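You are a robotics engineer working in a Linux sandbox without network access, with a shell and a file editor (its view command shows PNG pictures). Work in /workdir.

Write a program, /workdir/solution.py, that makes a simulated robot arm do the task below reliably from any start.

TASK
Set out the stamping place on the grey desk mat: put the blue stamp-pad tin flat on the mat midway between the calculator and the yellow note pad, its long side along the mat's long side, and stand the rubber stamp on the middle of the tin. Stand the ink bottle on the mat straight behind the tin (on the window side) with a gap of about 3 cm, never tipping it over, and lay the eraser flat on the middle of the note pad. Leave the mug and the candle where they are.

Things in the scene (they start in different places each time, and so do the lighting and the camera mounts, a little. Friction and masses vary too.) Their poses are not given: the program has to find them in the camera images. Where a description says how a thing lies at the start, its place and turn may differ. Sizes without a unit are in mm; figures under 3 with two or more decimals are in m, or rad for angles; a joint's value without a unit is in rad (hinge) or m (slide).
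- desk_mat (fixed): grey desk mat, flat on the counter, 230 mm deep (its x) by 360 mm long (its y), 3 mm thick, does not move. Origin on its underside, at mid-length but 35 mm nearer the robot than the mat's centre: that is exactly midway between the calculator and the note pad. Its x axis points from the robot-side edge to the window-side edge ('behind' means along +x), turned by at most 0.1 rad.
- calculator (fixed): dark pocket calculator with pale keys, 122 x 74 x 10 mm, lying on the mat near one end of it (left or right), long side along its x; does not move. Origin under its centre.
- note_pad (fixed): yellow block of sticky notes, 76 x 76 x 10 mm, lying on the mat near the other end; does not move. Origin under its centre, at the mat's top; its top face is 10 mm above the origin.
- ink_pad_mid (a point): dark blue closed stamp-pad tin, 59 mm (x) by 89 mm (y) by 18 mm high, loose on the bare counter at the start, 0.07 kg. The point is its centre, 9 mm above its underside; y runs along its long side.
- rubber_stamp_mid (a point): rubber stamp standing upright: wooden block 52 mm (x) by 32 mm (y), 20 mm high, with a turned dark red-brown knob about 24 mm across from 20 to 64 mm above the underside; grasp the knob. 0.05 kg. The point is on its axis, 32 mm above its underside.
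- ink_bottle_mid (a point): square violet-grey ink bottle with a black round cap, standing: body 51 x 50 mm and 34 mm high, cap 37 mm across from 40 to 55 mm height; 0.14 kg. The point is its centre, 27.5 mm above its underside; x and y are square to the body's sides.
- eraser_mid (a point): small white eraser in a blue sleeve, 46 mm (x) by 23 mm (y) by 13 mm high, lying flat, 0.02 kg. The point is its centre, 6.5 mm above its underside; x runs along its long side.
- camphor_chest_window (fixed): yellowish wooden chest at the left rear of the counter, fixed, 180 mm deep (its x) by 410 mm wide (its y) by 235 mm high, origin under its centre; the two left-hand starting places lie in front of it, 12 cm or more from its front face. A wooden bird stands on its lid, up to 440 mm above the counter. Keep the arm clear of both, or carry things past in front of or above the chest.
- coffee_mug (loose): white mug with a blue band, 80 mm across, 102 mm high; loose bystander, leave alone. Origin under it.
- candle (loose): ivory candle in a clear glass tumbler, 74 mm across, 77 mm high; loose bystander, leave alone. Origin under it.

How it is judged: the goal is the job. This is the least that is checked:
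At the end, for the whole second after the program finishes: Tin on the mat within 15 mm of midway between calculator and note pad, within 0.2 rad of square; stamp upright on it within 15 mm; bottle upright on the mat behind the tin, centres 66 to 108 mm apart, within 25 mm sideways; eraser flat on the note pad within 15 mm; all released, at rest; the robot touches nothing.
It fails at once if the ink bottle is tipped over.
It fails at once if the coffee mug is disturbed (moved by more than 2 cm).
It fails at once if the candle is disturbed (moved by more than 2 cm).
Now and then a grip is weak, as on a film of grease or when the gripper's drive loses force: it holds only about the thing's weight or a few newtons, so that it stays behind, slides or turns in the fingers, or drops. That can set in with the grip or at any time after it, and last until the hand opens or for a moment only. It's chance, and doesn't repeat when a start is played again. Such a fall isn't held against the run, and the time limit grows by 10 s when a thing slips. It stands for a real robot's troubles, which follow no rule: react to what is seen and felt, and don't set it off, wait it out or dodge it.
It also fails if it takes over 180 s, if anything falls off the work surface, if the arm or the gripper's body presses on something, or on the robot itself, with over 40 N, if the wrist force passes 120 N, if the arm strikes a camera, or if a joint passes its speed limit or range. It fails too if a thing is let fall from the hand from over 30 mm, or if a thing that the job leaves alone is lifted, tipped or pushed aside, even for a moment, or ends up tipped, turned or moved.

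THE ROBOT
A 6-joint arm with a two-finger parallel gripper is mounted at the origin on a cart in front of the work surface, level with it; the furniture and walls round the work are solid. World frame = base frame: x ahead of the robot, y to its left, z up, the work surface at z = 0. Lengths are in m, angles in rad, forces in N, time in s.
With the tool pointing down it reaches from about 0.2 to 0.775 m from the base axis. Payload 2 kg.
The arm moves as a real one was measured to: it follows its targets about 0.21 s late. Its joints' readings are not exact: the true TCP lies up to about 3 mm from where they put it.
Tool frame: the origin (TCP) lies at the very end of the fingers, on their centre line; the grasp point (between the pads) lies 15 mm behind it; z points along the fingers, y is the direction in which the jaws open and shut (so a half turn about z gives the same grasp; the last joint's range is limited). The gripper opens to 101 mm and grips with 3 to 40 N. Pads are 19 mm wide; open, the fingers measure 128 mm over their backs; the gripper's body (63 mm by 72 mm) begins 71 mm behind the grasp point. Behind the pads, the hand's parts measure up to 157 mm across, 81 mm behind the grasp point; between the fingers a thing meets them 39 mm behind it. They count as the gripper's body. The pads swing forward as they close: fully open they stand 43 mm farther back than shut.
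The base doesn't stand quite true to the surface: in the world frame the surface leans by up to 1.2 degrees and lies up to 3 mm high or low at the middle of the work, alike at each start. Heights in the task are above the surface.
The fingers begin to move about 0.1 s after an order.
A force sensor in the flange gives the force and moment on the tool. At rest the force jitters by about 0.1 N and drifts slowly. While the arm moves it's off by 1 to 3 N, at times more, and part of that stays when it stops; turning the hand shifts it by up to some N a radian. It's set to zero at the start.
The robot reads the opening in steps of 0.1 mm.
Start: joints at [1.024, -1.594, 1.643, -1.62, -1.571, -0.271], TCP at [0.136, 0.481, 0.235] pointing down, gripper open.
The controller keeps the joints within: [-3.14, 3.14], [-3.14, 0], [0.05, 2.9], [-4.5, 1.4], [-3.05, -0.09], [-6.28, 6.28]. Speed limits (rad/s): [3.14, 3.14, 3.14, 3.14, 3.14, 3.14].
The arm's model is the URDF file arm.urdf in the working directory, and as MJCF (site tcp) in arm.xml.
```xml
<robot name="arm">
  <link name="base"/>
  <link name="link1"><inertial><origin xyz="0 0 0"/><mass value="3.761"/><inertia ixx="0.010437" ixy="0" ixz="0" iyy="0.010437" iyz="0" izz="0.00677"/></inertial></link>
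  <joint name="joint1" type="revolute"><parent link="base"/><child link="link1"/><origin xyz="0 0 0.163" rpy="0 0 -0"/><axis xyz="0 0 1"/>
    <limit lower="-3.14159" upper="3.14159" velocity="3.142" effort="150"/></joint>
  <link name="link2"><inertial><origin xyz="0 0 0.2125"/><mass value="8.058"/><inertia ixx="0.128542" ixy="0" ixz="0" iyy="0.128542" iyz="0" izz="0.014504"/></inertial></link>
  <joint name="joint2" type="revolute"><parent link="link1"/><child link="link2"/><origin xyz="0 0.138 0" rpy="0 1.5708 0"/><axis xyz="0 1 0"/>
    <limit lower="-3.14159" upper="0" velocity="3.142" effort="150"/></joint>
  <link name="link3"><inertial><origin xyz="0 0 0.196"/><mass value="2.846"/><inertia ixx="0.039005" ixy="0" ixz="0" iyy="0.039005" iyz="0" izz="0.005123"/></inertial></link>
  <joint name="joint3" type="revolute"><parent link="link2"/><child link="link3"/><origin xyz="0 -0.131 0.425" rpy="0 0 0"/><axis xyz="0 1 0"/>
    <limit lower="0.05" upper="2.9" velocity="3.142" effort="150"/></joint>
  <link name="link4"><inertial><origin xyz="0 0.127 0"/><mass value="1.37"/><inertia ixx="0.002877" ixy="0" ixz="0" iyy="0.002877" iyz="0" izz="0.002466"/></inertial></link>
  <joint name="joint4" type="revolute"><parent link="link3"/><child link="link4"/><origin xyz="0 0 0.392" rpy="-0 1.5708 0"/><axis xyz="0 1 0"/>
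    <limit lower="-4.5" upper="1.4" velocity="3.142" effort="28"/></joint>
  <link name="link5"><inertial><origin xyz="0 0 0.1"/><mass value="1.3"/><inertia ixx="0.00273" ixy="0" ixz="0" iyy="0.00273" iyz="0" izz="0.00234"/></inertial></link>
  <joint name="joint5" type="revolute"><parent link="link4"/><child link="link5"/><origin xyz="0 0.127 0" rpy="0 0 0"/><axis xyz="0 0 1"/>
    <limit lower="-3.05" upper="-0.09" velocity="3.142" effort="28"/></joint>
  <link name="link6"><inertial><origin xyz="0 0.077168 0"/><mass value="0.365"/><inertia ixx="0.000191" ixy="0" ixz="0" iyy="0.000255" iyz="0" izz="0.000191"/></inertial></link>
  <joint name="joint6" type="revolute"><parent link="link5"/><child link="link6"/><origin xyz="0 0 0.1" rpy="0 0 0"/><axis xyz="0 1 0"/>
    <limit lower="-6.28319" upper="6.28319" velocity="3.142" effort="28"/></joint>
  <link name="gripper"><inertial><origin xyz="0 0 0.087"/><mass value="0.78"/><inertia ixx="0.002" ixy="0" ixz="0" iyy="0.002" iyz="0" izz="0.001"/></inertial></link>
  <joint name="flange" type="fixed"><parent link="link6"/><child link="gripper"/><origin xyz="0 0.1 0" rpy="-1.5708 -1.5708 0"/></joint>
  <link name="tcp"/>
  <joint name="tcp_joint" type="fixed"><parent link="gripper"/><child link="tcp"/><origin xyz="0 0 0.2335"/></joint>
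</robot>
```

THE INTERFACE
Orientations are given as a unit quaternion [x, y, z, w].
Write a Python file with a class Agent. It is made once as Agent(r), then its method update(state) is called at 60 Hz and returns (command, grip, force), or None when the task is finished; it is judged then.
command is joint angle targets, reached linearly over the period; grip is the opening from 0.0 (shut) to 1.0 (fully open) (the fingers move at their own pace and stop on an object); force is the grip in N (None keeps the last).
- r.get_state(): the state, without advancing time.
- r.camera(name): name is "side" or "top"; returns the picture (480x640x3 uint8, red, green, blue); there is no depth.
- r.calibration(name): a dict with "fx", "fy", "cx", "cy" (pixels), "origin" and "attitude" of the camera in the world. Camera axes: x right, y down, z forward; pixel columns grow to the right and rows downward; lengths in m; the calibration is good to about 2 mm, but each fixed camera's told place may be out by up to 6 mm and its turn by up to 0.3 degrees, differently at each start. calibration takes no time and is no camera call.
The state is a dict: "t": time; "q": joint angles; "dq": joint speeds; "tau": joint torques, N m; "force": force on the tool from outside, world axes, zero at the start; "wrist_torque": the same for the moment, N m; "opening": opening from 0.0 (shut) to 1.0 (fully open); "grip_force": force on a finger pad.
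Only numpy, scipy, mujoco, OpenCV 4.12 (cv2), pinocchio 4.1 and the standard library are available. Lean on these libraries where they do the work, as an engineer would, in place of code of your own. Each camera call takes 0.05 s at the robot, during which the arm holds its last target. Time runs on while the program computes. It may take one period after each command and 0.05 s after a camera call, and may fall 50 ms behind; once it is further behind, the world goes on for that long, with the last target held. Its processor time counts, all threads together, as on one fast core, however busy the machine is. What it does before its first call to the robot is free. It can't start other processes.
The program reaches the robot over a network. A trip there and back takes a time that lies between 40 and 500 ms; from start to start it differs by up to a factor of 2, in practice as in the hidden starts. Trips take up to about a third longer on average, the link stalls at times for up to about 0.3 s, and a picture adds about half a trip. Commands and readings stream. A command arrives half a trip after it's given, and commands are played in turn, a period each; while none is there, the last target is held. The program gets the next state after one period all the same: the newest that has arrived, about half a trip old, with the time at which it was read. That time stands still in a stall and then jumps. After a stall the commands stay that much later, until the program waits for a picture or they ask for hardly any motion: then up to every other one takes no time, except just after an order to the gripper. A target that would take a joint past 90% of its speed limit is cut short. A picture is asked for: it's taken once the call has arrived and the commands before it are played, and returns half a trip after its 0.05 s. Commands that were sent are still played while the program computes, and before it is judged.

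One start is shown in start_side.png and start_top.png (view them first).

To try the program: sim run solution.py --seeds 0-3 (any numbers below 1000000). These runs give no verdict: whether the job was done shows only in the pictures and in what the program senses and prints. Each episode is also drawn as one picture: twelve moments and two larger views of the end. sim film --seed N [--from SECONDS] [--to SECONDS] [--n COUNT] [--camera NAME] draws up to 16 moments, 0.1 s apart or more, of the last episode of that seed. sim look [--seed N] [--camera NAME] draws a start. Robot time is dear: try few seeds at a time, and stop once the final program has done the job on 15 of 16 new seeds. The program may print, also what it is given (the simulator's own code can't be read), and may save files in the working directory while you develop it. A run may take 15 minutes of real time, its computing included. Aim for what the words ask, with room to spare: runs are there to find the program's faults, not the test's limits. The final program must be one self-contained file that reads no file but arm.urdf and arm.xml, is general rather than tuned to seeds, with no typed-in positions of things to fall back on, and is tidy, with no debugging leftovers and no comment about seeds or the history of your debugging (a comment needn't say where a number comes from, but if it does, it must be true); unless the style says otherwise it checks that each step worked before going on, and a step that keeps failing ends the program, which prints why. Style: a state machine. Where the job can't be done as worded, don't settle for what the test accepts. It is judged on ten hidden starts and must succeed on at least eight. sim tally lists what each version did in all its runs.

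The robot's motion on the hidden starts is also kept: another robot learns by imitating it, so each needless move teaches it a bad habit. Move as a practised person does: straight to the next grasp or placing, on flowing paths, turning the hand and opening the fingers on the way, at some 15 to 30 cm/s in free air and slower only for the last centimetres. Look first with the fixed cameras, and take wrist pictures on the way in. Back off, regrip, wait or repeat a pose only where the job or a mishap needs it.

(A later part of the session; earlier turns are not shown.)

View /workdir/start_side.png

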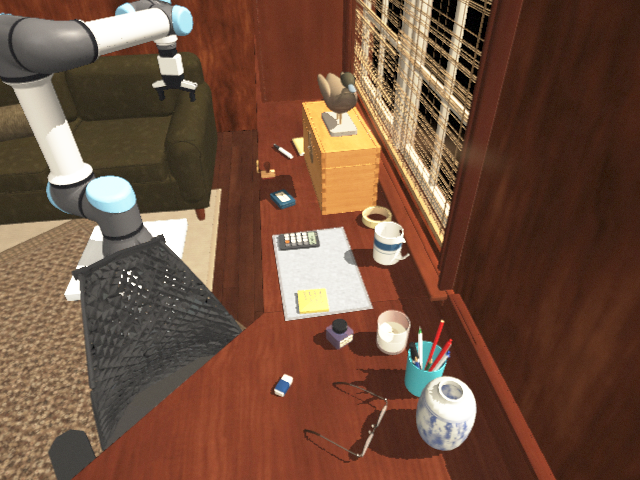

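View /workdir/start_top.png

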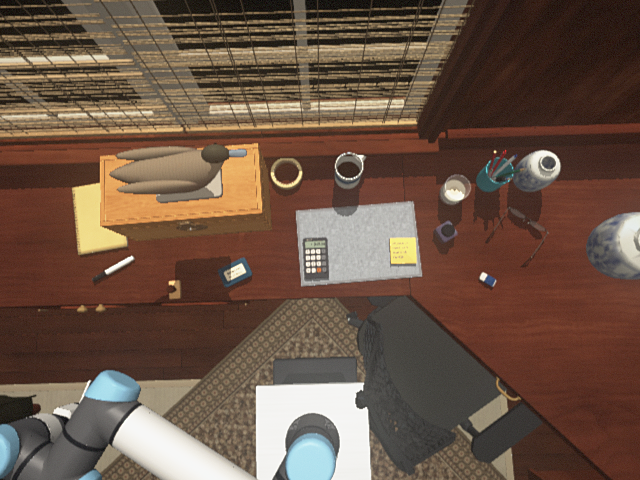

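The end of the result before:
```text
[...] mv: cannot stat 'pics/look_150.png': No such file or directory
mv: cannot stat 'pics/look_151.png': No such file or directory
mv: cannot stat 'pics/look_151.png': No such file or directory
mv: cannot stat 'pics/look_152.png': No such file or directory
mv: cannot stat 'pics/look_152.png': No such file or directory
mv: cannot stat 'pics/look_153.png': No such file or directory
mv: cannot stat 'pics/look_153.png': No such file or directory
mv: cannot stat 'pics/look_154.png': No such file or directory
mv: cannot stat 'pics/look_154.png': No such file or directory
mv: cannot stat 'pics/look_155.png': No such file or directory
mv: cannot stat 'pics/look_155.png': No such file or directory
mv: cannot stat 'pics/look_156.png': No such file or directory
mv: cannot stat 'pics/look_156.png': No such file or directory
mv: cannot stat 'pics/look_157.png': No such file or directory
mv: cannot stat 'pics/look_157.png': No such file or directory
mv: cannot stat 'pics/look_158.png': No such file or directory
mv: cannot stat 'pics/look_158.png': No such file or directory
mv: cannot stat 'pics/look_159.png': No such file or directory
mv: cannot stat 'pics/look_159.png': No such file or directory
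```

```bash
cd /workdir; ls -lt pics | head -8; ls pics | wc -l; ls pics | sort -V | tr '\n' ' '; ls data data/look; pgrep -af "sim look"
```

```bash
cd /workdir; python -c "import matplotlib; print(matplotlib.__version__)"; cat > dev/v3.py <<'E'
import pickle,cv2,numpy as np
from scipy.spatial.transform import Rotation as R
log,pics,cs,ct=pickle.load(open('data/probe.pkl','rb'))
def proj(c,P):
    p=(P-c['origin'])@R.from_quat(c['attitude']).as_matrix()
    return np.stack([c['fx']*p[...,0]/p[...,2]+c['cx'],c['fy']*p[...,1]/p[...,2]+c['cy']],-1)
out=[]
for st,s,t in pics:
    Z,X=np.meshgrid(np.arange(.24,-.02,-.0005),np.arange(-.11,.11,.0005),indexing='ij')
    uv=proj(cs,np.stack([X+.42,0*X-.58,Z+.36],-1)).astype('f4')
    im=cv2.remap(s[...,::-1].copy(),uv[...,0],uv[...,1],cv2.INTER_CUBIC)
    for k in range(0,520,40): cv2.line(im,(0,k),(440,k),(0,160,0),1); cv2.putText(im,'%d'%(240-k/2),(0,k+12),0,.4,(0,255,255))
    for k in range(20,440,40): cv2.line(im,(k,0),(k,520),(0,160,0),1)
    out.append(im)
cv2.imwrite('pics/a.png',np.vstack([np.hstack(out[:4]),np.hstack(out[4:])]))
t=np.array([l[0]['t'] for l in log])
for i in list(range(0,130,5))+list(np.where((t>40.1)&(t<41.2))[0][::3]):
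    l=log[i]; print(i,l[0]['t'],np.round(l[2][:3]*1e3,1),np.round(l[4]*1e3,1),np.round(l[0]['force'],1),round(l[0]['opening'],3),round(l[0]['grip_force'],1))
E
python dev/v3.py
```

View /workdir/pics/a.png

```text
total 69996
-rw-r--r-- 1 agent agent  523499 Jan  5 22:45 look_122.png
-rw-r--r-- 1 agent agent  539593 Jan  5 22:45 look_121.png
-rw-r--r-- 1 agent agent  534510 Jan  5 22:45 look_120.png
-rw-r--r-- 1 agent agent  524610 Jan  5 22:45 look_119.png
-rw-r--r-- 1 agent agent  530365 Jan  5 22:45 look_118.png
-rw-r--r-- 1 agent agent  531603 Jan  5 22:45 look_117.png
-rw-r--r-- 1 agent agent  522492 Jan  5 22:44 look_116.png
125
a.png b.png film_9_0.png look_1.png look_2.png look_3.png look_4.png look_5.png look_6.png look_7.png look_8.png look_9.png look_10.png look_11.png look_12.png look_13.png look_14.png look_15.png look_16.png look_17.png look_18.png look_19.png look_20.png look_21.png look_22.png look_23.png look_24.png look_25.png look_26.png look_27.png look_28.png look_29.png look_30.png look_31.png look_32.png look_33.png look_34.png look_35.png look_36.png look_37.png look_38.png look_39.png look_40.png look_41.png look_42.png look_43.png look_44.png look_45.png look_46.png look_47.png look_48.png look_49.png look_50.png look_51.png look_52.png look_53.png look_54.png look_55.png look_56.png look_57.png look_58.png look_59.png look_60.png look_61.png look_62.png look_63.png look_64.png look_65.png look_66.png look_67.png look_68.png look_69.png look_70.png look_71.png look_72.png look_73.png look_74.png look_75.png look_76.png look_77.png look_78.png look_79.png look_80.png look_81.png look_82.png look_83.png look_84.png look_85.png look_86.png look_87.png look_88.png look_89.png look_90.png look_91.png look_92.png look_93.png look_94.png look_95.png look_96.png look_97.png look_98.png look_99.png look_100.png look_101.png look_102.png look_103.png look_104.png look_105.png look_106.png look_107.png look_108.png look_109.png look_110.png look_111.png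 look_112.png look_113.png look_114.png look_115.png look_116.png look_117.png look_118.png look_119.png look_120.png look_121.png look_122.png data:
look
probe.pkl
s0.pkl
s1.pkl
s2.pkl
s3.pkl
s4.pkl
s5.pkl
s6.pkl
s7.pkl

data/look:
```

```text
0 0.0 [136.1 481.1 235. ] [136.1 481.1 235. ] [0. 0. 0.] 1.0 0.0
5 0.0 [136.6 481.  234.9] [136.1 481.1 235. ] [0. 0. 0.] 1.0 0.0
10 0.0833 [138.7 480.8 234.3] [136.1 481.1 235. ] [-0.1 -0.3  0.1] 1.0 0.0
15 0.1583 [143.3 480.3 232.9] [136.2 481.1 235. ] [-0.2  0.1 -0.2] 1.0 0.0
20 0.2333 [151.2 479.5 230.6] [136.2 481.1 235. ] [-0.1 -0.1 -0.1] 0.984 0.0
25 0.325 [162.5 478.3 227.4] [136.5 481.1 234.9] [-0.4 -0.4  0.3] 0.918 0.0
30 0.4083 [177.2 476.7 223.1] [137.9 480.9 234.5] [-0.9 -0.4  0.3] 0.831 0.0
35 0.5 [195.2 474.8 217.9] [140.8 480.6 233.6] [-0.5 -0.1 -0.2] 0.712 0.0
40 0.5667 [215.9 472.7 211.9] [144.1 480.3 232.7] [-0.6  0.5 -1. ] 0.611 0.0
45 0.6667 [238.8 470.2 205.3] [152.5 479.5 230.3] [-0.9  0.4  0.2] 0.439 0.0
50 0.7167 [263.1 467.7 198.3] [158.5 478.9 228.5] [-0.7  0.1 -0.7] 0.363 0.0
55 0.8167 [288.1 465.  191. ] [174.  477.5 224.1] [-0.9  0.   0.6] 0.236 0.0
60 0.9 [312.9 462.4 183.9] [190.4 475.9 219.4] [ 0.4 -0.6 -0.2] 0.131 0.0
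65 1.0 [336.7 459.9 177. ] [213.7 473.7 212.7] [ 1.3 -0.4 -0.8] 0.009 0.0
70 1.0667 [358.8 457.5 170.6] [231.  472.  207.7] [1.8 0.  0.1] 0.0 0.0
75 1.1667 [378.5 455.5 164.9] [258.8 469.3 199.7] [ 3.  -1.3 -0.7] -0.0 0.0
80 1.2417 [395.2 453.7 160.1] [280.5 467.1 193.5] [ 2.4 -1.1 -0.1] -0.0 0.0
85 1.325 [408.6 452.3 156.2] [304.7 464.5 186.6] [ 3.1 -2.7 -0.2] -0.0 0.0
90 1.4083 [418.5 451.2 153.3] [328.1 462.  179.8] [ 4.5 -2.1 -0.6] -0.0 0.0
95 1.4833 [425.  450.5 151.4] [348.  459.7 174. ] [ 5.  -3.5  0.1] -0.0 0.0
100 1.575 [428.6 450.2 150.4] [369.9 457.2 167.6] [ 4.9 -4.  -0.1] -0.0 0.0
105 1.6583 [429.9 450.  150. ] [387.1 455.2 162.6] [ 5.6 -4.5 -0.1] -0.0 0.0
110 1.7417 [430. 450. 150.] [401.3 453.5 158.4] [ 6.5 -4.9 -0.2] -0.0 0.0
115 1.8083 [431.2 451.7 146.5] [410.3 452.4 155.7] [ 5.7 -5.4 -0.7] -0.0 0.0
120 1.8917 [435.2 457.8 134.3] [418.6 451.3 153.3] [ 6.5 -5.5 -0.2] -0.0 0.0
125 1.9667 [441.2 466.9 116.3] [423.6 450.7 151.8] [ 6.2 -5.8 -0.4] -0.0 0.0
2412 40.1167 [ 4.8e+02 -1.1e+02  4.0e-01] [ 480.  -110.     2.6] [ 5.3 -5.9 -0. ] -0.0 0.0
2415 40.1667 [ 4.8e+02 -1.1e+02  2.0e-01] [ 480.  -110.     2.3] [ 5.8 -5.5  0.2] -0.0 0.0
2418 40.2167 [ 4.8e+02 -1.1e+02 -1.0e-01] [ 480.  -110.     2.1] [ 5.5 -5.7  0.1] -0.0 0.0
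2421 40.2583 [ 4.8e+02 -1.1e+02 -3.0e-01] [ 480.  -110.     1.8] [ 5.6 -6.1  0.3] -0.0 0.0
2424 40.3167 [ 480.  -110.    -0.6] [ 480.  -110.     1.6] [ 5.4 -6.2  0. ] -0.0 0.0
2427 40.3583 [ 480.  -110.    -0.8] [ 480.  -110.     1.3] [ 5.7 -5.8  0.2] -0.0 0.0
2430 40.4083 [ 480.  -110.    -1.1] [ 480.  -110.     1.1] [ 5.3 -5.7  0.3] -0.0 0.0
2433 40.45 [ 480.  -110.    -1.3] [ 480.  -110.     0.9] [ 5.3 -5.6  0.3] -0.0 0.0
2436 40.4917 [ 480.  -110.    -1.5] [ 480.  -110.     0.7] [ 3.2 -4.7  6.8] 0.0 3.3
2439 40.5667 [ 480.  -110.    -1.3] [ 480.  -110.1    0.6] [-1.2 -2.8 16.7] 0.0 8.1
2442 40.6083 [ 480.  -110.    -0.6] [ 480.1 -110.1    0.6] [-3.5 -1.9 21.5] 0.0 10.7
2445 40.6667 [ 480.  -110.     0.6] [ 480.1 -110.1    0.5] [-6.8 -0.3 28.9] 0.001 14.2
2448 40.7083 [ 480.  -110.     2.3] [ 480.1 -110.1    0.5] [-9.3  0.4 34.1] 0.001 16.8
2451 40.7417 [ 480.  -110.     4.1] [ 480.1 -110.1    0.5] [-11.    1.1  38.2] 0.001 18.8
2454 40.8 [ 480.  -110.     5.9] [ 4.801e+02 -1.101e+02  4.000e-01] [-14.1   2.4  44.6] 0.001 22.1
2457 40.8667 [ 480.  -110.     7.3] [ 4.801e+02 -1.101e+02  4.000e-01] [-15.5   3.4  46.8] 0.001 23.2
2460 40.9167 [ 480.  -110.     8.1] [ 480.1 -110.1    0.5] [-12.9   2.1  41.1] 0.001 20.2
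2463 40.9583 [ 480.  -110.     8.5] [ 480.1 -110.1    0.5] [-8.3  0.  29.7] 0.001 14.5
2466 41.025 [ 480.  -110.     8.5] [ 480.  -110.     0.8] [ 3.7 -5.   1.5] 0.0 0.7
2469 41.0583 [ 480.  -110.    10.1] [ 480.  -110.     1.2] [ 5.3 -5.6 -0.2] 0.0 0.0
2472 41.1 [ 480.  -110.    15.6] [ 480. -110.    2.] [ 5.4 -5.9  0. ] -0.0 0.0
2475 41.1667 [ 480.  -110.    25.6] [ 480.  -110.     3.7] [ 5.9 -5.9 -0.8] -0.0 0.0
Traceback (most recent call last):
  File "<string>", line 1, in <module>
    import matplotlib; print(matplotlib.__version__)
    ^^^^^^^^^^^^^^^^^
ModuleNotFoundError: No module named 'matplotlib'
```

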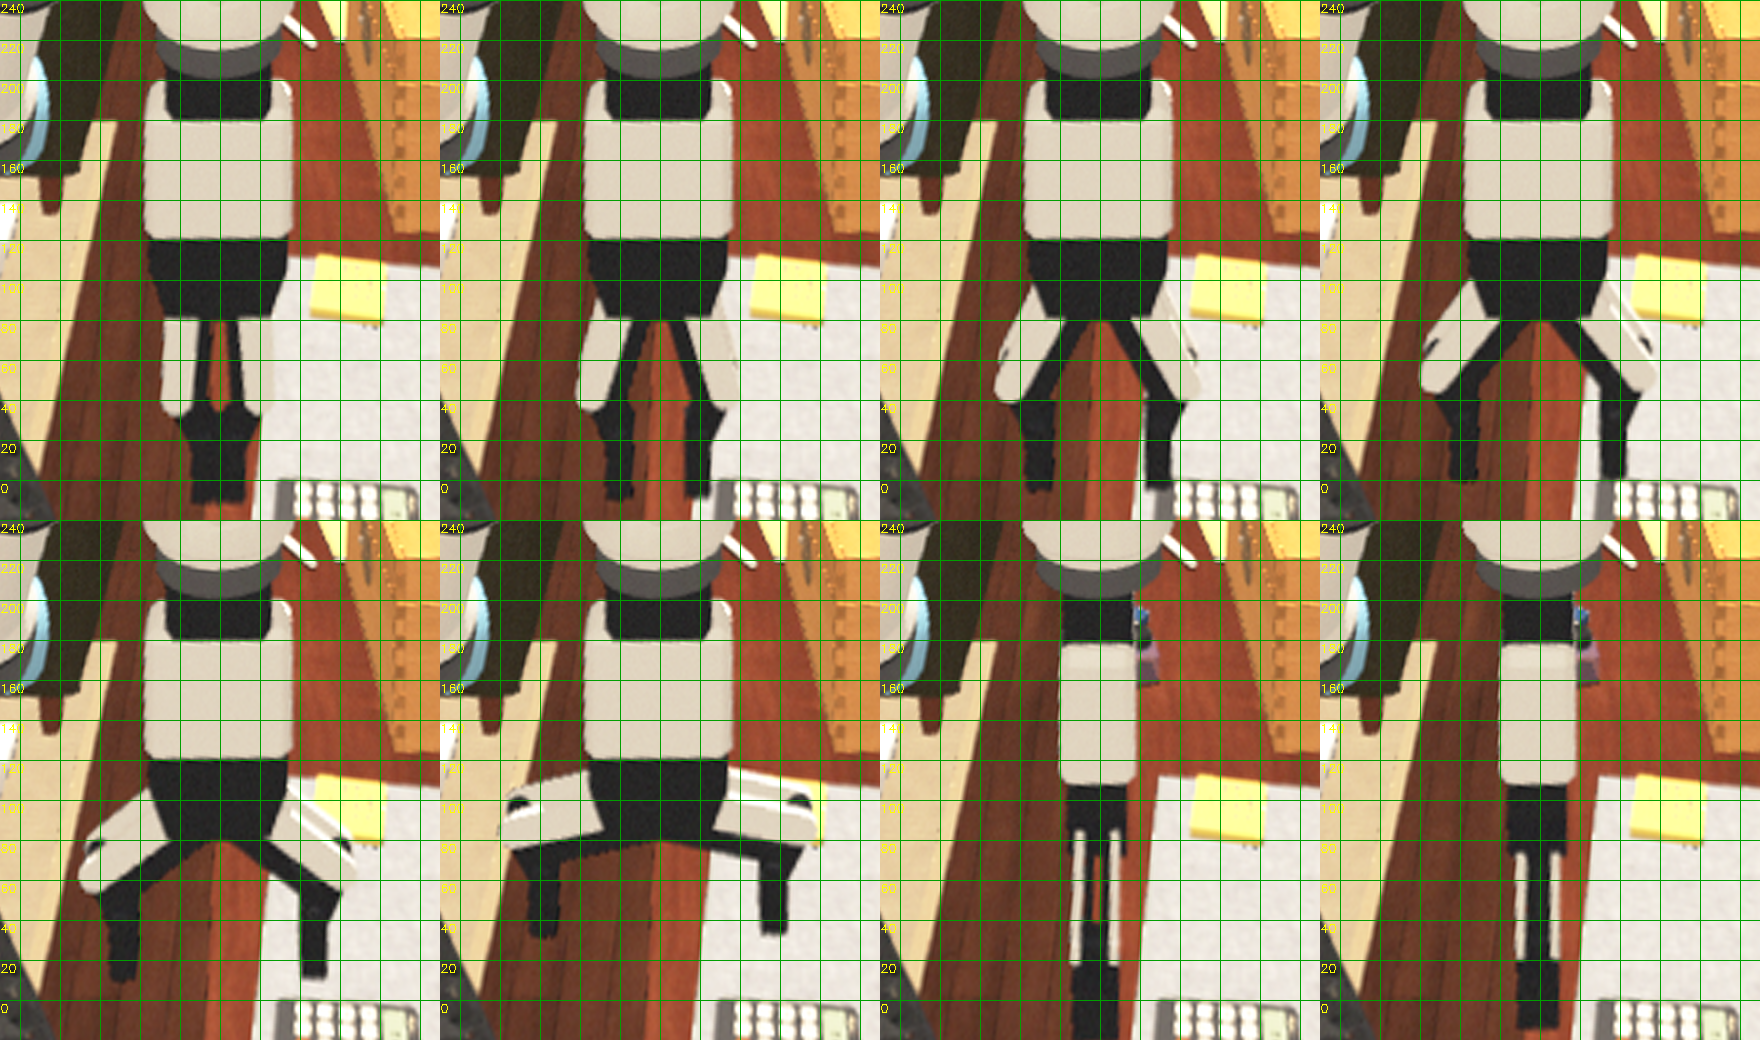

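```bash
cd /workdir; for i in $(seq 0 59); do mv pics/look_$((3+2*i)).png data/look/top_$((100+i)).png; mv pics/look_$((4+2*i)).png data/look/side_$((100+i)).png; done
cat > dev/reg.py <<'E'
import pickle,cv2,numpy as np
from scipy.spatial.transform import Rotation as R
from scipy.optimize import least_squares
np.set_printoptions(precision=1,suppress=True,linewidth=150)
D=[pickle.load(open(f'data/s{i}.pkl','rb')) for i in range(8)]
def proj(c,P):
    p=(P-c['origin'])@R.from_quat(c['attitude']).as_matrix()
    return np.stack([c['fx']*p[...,0]/p[...,2]+c['cx'],c['fy']*p[...,1]/p[...,2]+c['cy']],-1)
def ray(c,uv):
    uv=np.atleast_2d(uv); return np.c_[(uv[:,0]-c['cx'])/c['fx'],(uv[:,1]-c['cy'])/c['fy'],np.ones(len(uv))]@R.from_quat(c['attitude']).as_matrix().T
def back(c,uv):
    d=ray(c,uv); return c['origin']-d*(c['origin'][2]/d[:,2:])
def ortho(im,c,s=.001):
    X,Y=np.meshgrid(np.arange(.9,.25,-s),np.arange(.8,-.8,-s),indexing='ij')
    uv=proj(c,np.stack([X,Y,-.0012+.0066*Y],-1)).astype('f4')
    return cv2.remap(im,uv[...,0],uv[...,1],cv2.INTER_CUBIC)
for n in ('top','side'):
    O=[cv2.cvtColor(ortho(d[n],d[n+'_cal']),cv2.COLOR_RGB2GRAY) for d in D]; A=[]
    for o in O:
        row=[]
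        for (x,y,h) in ((.51,.58,55),(.6,-.63,60)):
            r,c=int(900-x*1e3),int(800-y*1e3); m=cv2.matchTemplate(o[r-h-25:r+h+25,c-h-25:c+h+25],O[3][r-h:r+h,c-h:c+h],cv2.TM_CCOEFF_NORMED)
            l=cv2.minMaxLoc(m)[3]; row+=[25-l[1],25-l[0]]
        A.append(row)
    A=np.array(A,float); print(n); print((A-A.mean(0)).T)
def tri(a,b):
    ct,cs=D[0]['top_cal'],D[0]['side_cal']; u,v=ray(ct,a)[0],ray(cs,b)[0]
    t=np.linalg.lstsq(np.c_[u,-v],cs['origin']-ct['origin'],rcond=None)[0]; return (ct['origin']+u*t[0])*1e3,(cs['origin']+v*t[1])*1e3
print('chair',tri((360,398),(160,240)),tri((410,468),(80,275)))
sift=cv2.SIFT_create(contrastThreshold=.015)
ref={}
for n in ('top','side'):
    ref[n]=[]
    for d in D:
        m=np.zeros((480,640),'u1'); cv2.fillConvexPoly(m,proj(d[n+'_cal'],np.array([[.3,.8,0],[.9,.8,0],[.9,-.75,0],[.3,-.75,0]])).astype(int),255)
        k,e=sift.detectAndCompute(d[n],m); ref[n].append((np.array([p.pt for p in k]),e,d[n+'_cal']))
def cal(im,n):
    k,e=sift.detectAndCompute(im,None); k=np.array([p.pt for p in k]); P=[];U=[]
    for pts,e0,c in ref[n]:
        for a,b in cv2.BFMatcher().knnMatch(e0,e,2):
            if a.distance<.7*b.distance and np.linalg.norm(pts[a.queryIdx]-k[a.trainIdx])<40: P.append(back(c,pts[a.queryIdx])[0]);U.append(k[a.trainIdx])
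    P,U=np.array(P),np.array(U); c0=ref[n][0][2]; o=np.mean([r[2]['origin'] for r in ref[n]],0)
    mk=lambda x: dict(c0,origin=o+x[:3],attitude=(R.from_rotvec(x[3:])*R.from_quat(c0['attitude'])).as_quat())
    return mk(least_squares(lambda x:np.r_[(proj(mk(x),P)-U).ravel(),x[:3]*100],np.zeros(6),loss='soft_l1',f_scale=.5).x)
T=[]
for s in list(range(100,160))+[99]:
    d={}
    for n in ('top','side'):
        d[n]=cv2.imread(f'data/look/{n}_{s}.png' if s>99 else f'start_{n}.png')[...,::-1].copy(); d[n+'_cal']=cal(d[n],n)
    pickle.dump(d,open(f'data/s{s}.pkl','wb'))
    o=ortho(d['top'],d['top_cal'],.0025)[20:235,90:575,::-1].copy(); cv2.putText(o,str(s),(0,210),0,.5,(0,255,0)); T.append(o)
T+=[T[0]*0]*3
cv2.imwrite('pics/a.png',np.vstack([np.hstack(T[i:i+4]) for i in range(0,32,4)]))
cv2.imwrite('pics/b.png',np.vstack([np.hstack(T[i:i+4]) for i in range(32,64,4)]))
E
python dev/reg.py
```

View /workdir/pics/a.png

View /workdir/pics/b.png

```text
top
[[ 5.2 -3.8  6.2 -1.8 -3.8  0.2 -1.8 -0.8]
 [ 0.9  5.9  2.9 -5.1 -1.1 -2.1 -2.1  0.9]
 [ 1.9 -5.1  4.9  1.9 -9.1 -3.1  3.9  4.9]
 [-1.4  8.6  0.6 -7.4  2.6  0.6 -3.4 -0.4]]
side
[[ -3.1   3.9   2.9   3.9  -5.1  -4.1   6.9  -5.1]
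 [  3.1  -9.9   8.1 -16.9   0.1   8.1   5.1   2.1]
 [ -3.    1.    4.    2.   -3.   -3.    4.   -2. ]
 [  0.6  -5.4   4.6  -2.4  -4.4   0.6   3.6   2.6]]
chair (array([ 166.3, -140.9,  160. ]), array([ 150.6, -143.7,  162.8])) (array([   5.9, -258.7,  165.1]), array([ -10.9, -263. ,  170.9]))
```

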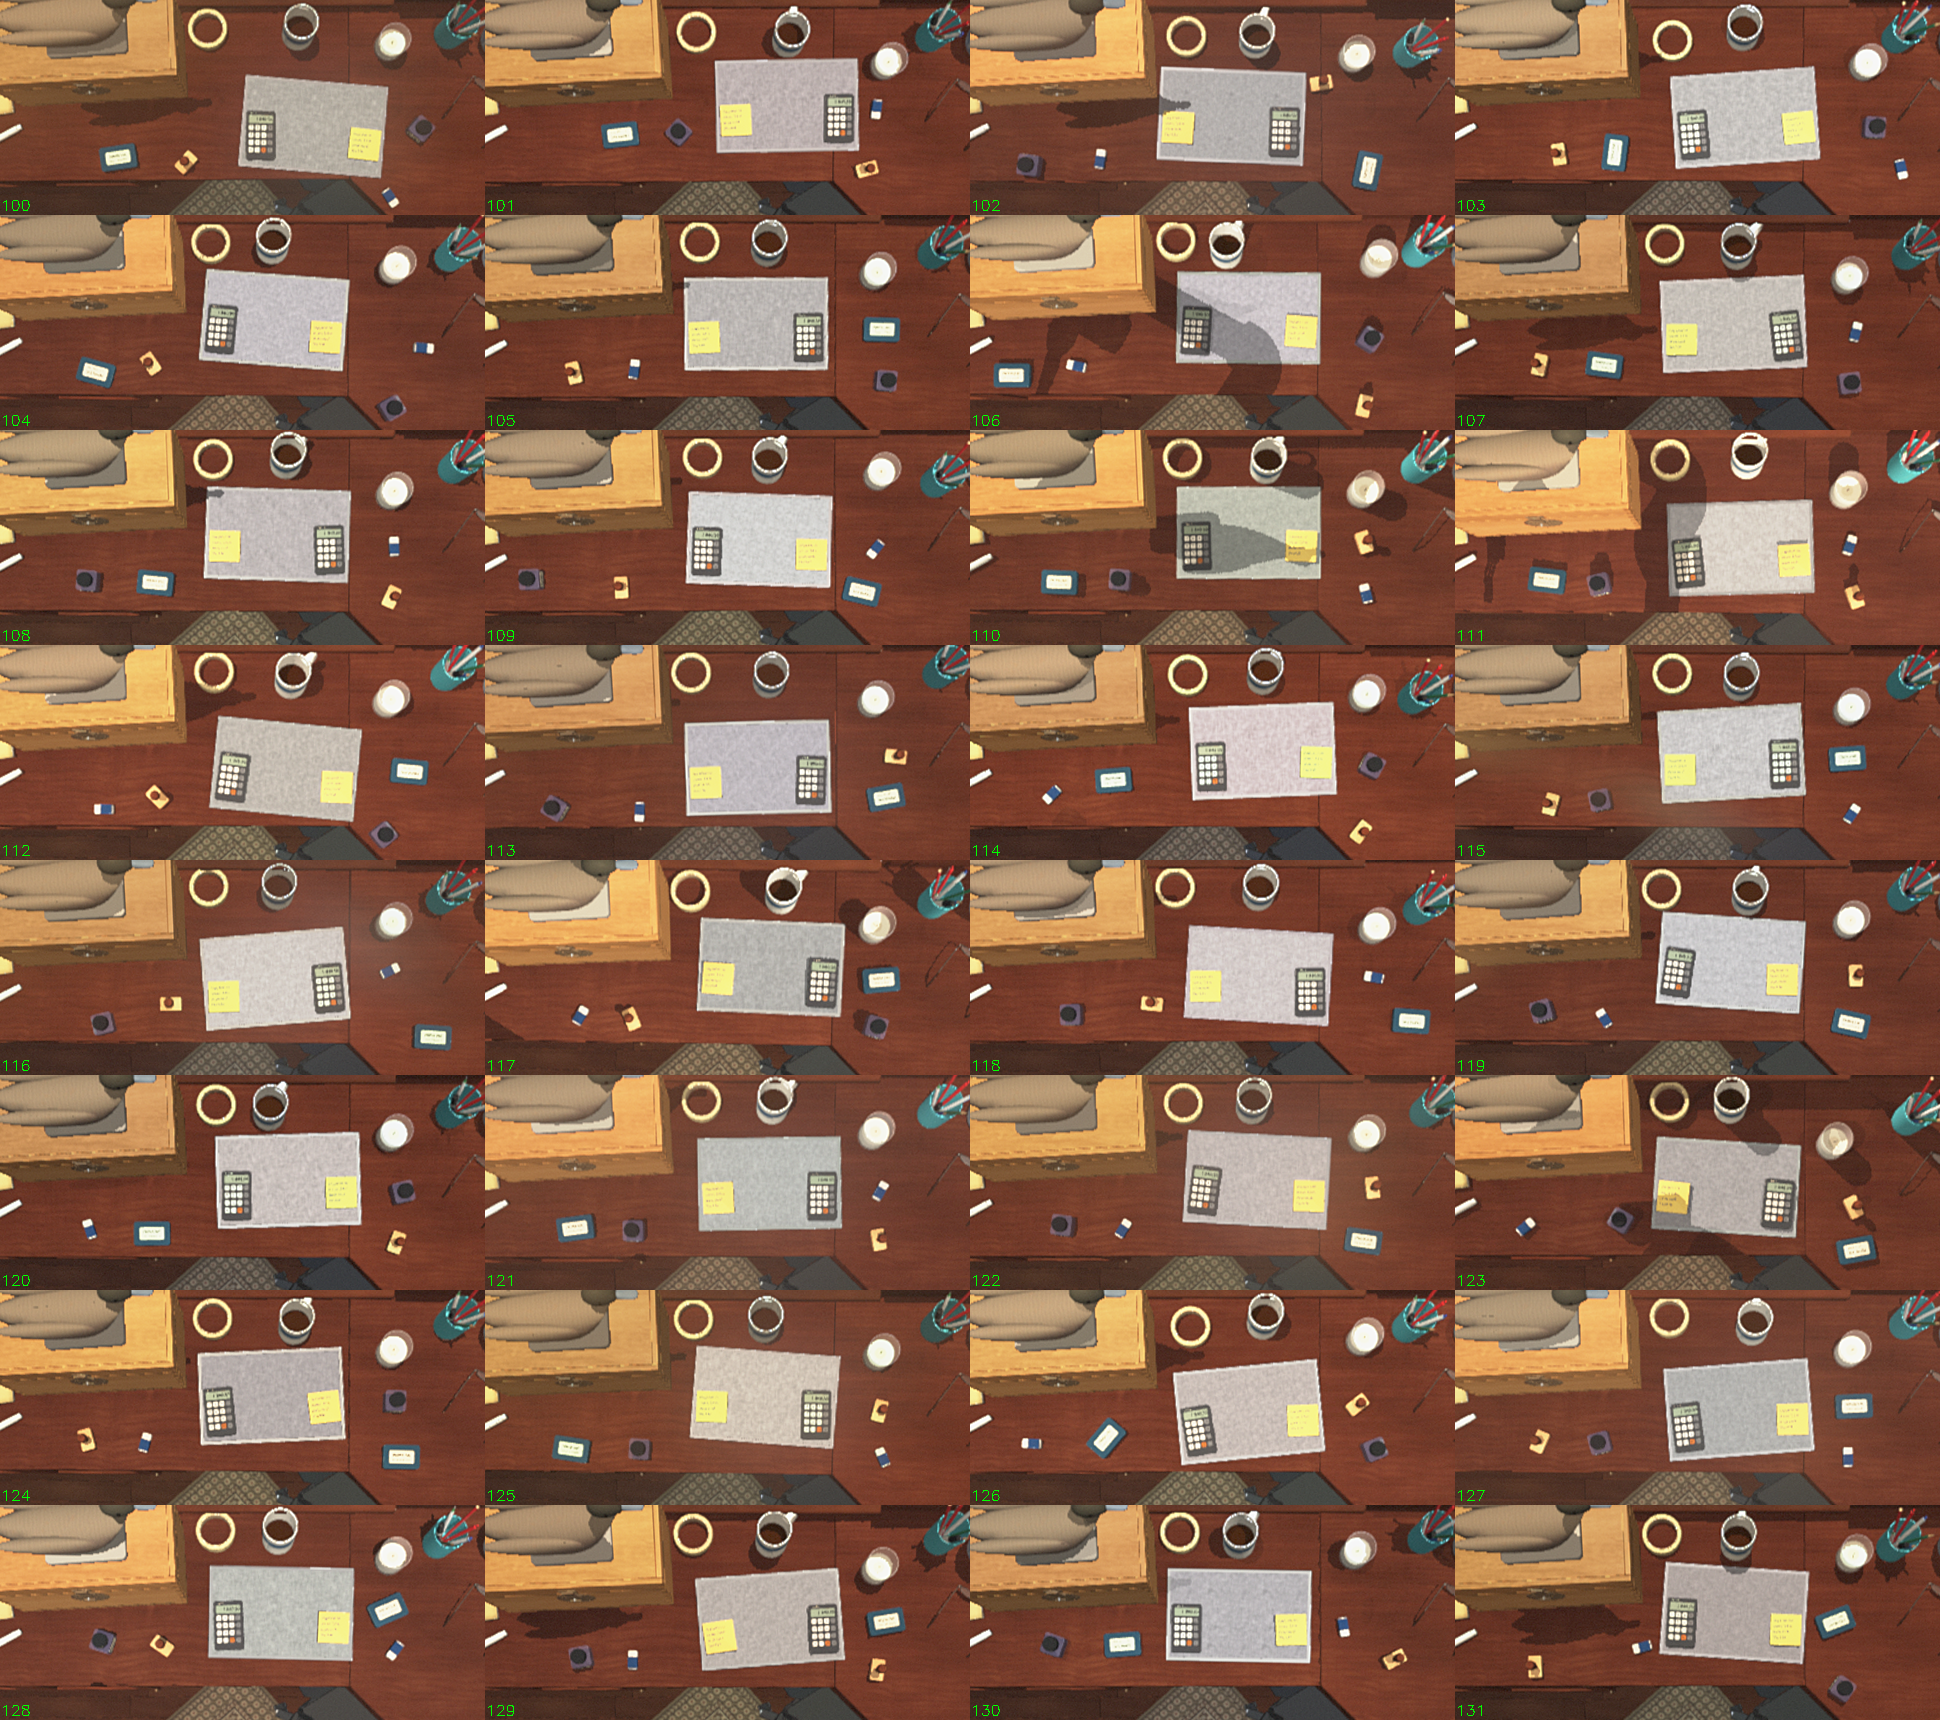

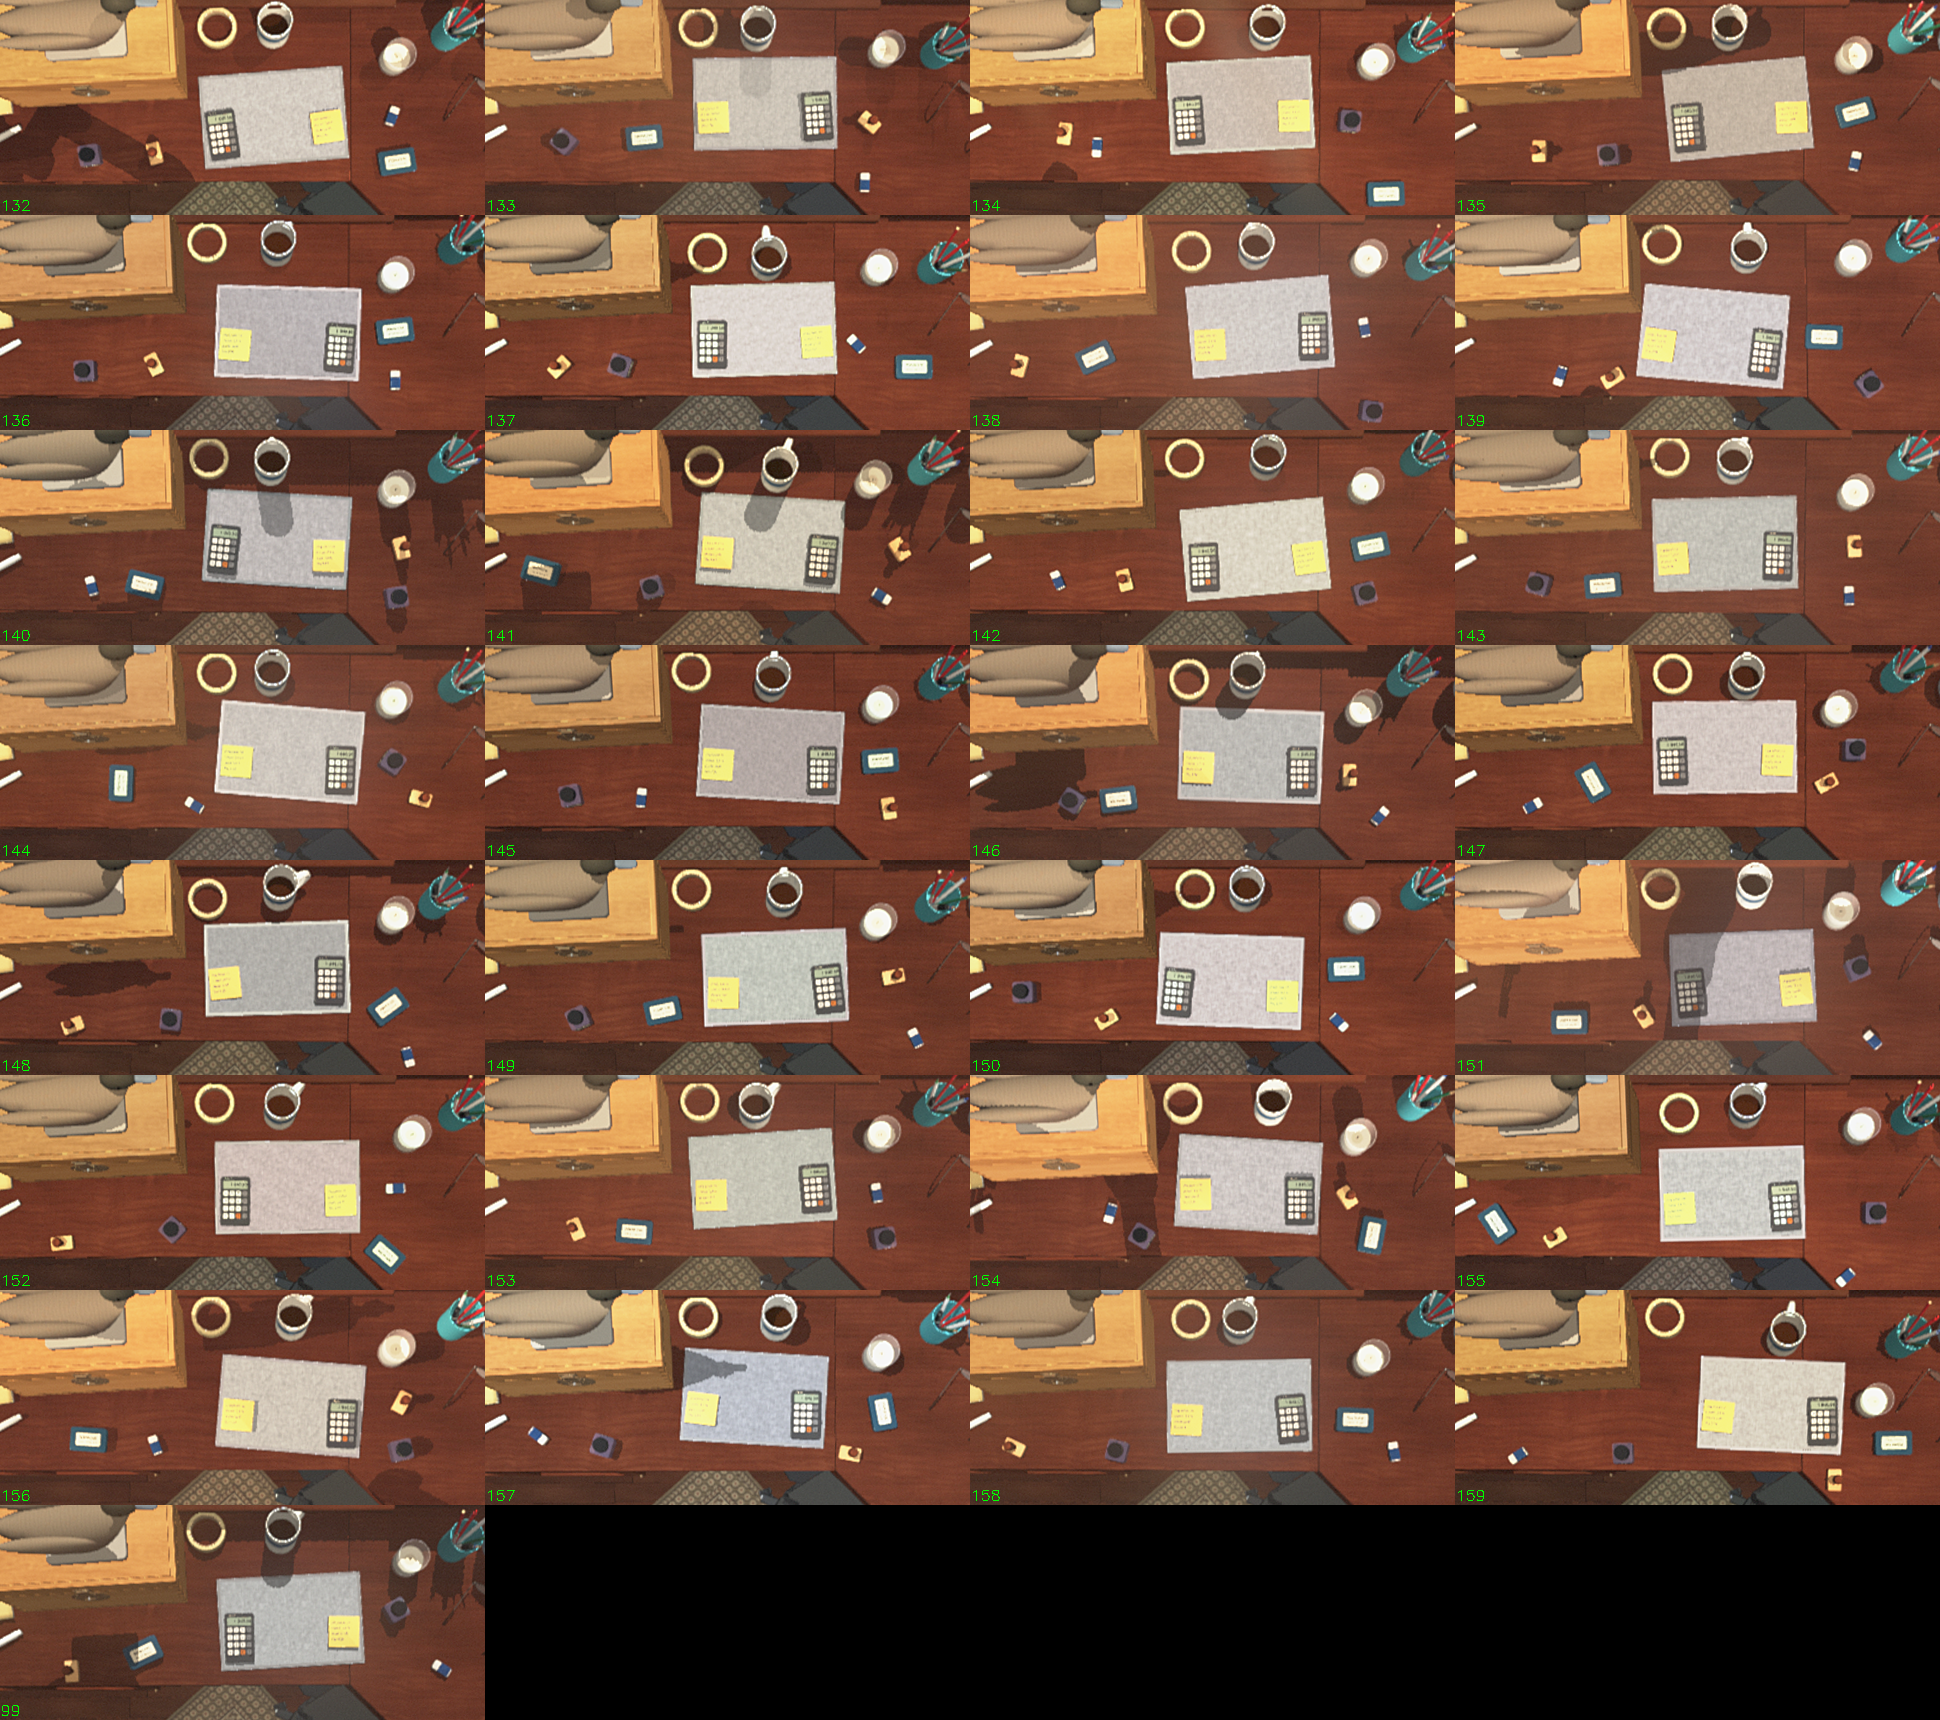

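```bash
cd /workdir; cat > dev/v4.py <<'E'
import pickle,cv2,numpy as np
from scipy.optimize import least_squares
from scipy.signal import lfilter
log,pics,cs,ct=pickle.load(open('data/probe.pkl','rb'))
t=np.array([l[0]['t'] for l in log]); Q=np.array([l[0]['q'] for l in log]); C=np.array([l[1] for l in log]); tc=np.arange(len(t))/60
for a,b in ((0,200),(470,680),(1430,1680),(4950,5200),(6000,6250)):
    def res(x):
        y=C-C[0]
        for tau in x[1:]:
            k=np.exp(-1/60/tau); y=lfilter([1-k],[1,-k],y,axis=0)
        return np.concatenate([np.interp(t[a:b]-x[0],tc,y[:,j])+C[0,j]-Q[a:b,j] for j in range(6)])
    r=least_squares(res,[.2,.1,.02],bounds=([-1,.001,.001],[2,1,1])); print(r.x,np.abs(r.fun).max())
D=[pickle.load(open(f'data/s{i}.pkl','rb')) for i in range(8)]
z=lambda i:cv2.resize(i[...,::-1],None,fx=4,fy=4,interpolation=cv2.INTER_CUBIC)
cv2.imwrite('pics/a.png',np.vstack([np.hstack([z(d['top'][380:,255:375]) for d in D[k:k+4]]) for k in (0,4)]+[np.hstack([z(d['side'][150:270,55:175]) for d in D[:4]])]+[np.hstack([cv2.resize(D[k]['side'][y-30:y+30,x-30:x+30,::-1],None,fx=8,fy=8,interpolation=cv2.INTER_CUBIC) for k,x,y in ((2,280,388),(3,329,340),(4,296,333),(5,332,347))])]))
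E
python dev/v4.py
```

View /workdir/pics/a.png

```text
[0.21666666 0.12925354 0.01892743] 0.009025763759718197
[0.18333349 0.09166393 0.08391029] 0.0038367753590904385
[0.33215472 0.08074143 0.08076559] 0.015173598207992356
[0.35702179 0.12224995 0.04196719] 0.01670391529550841
[0.15982062 0.1136548  0.07362435] 0.0068676405489978
```

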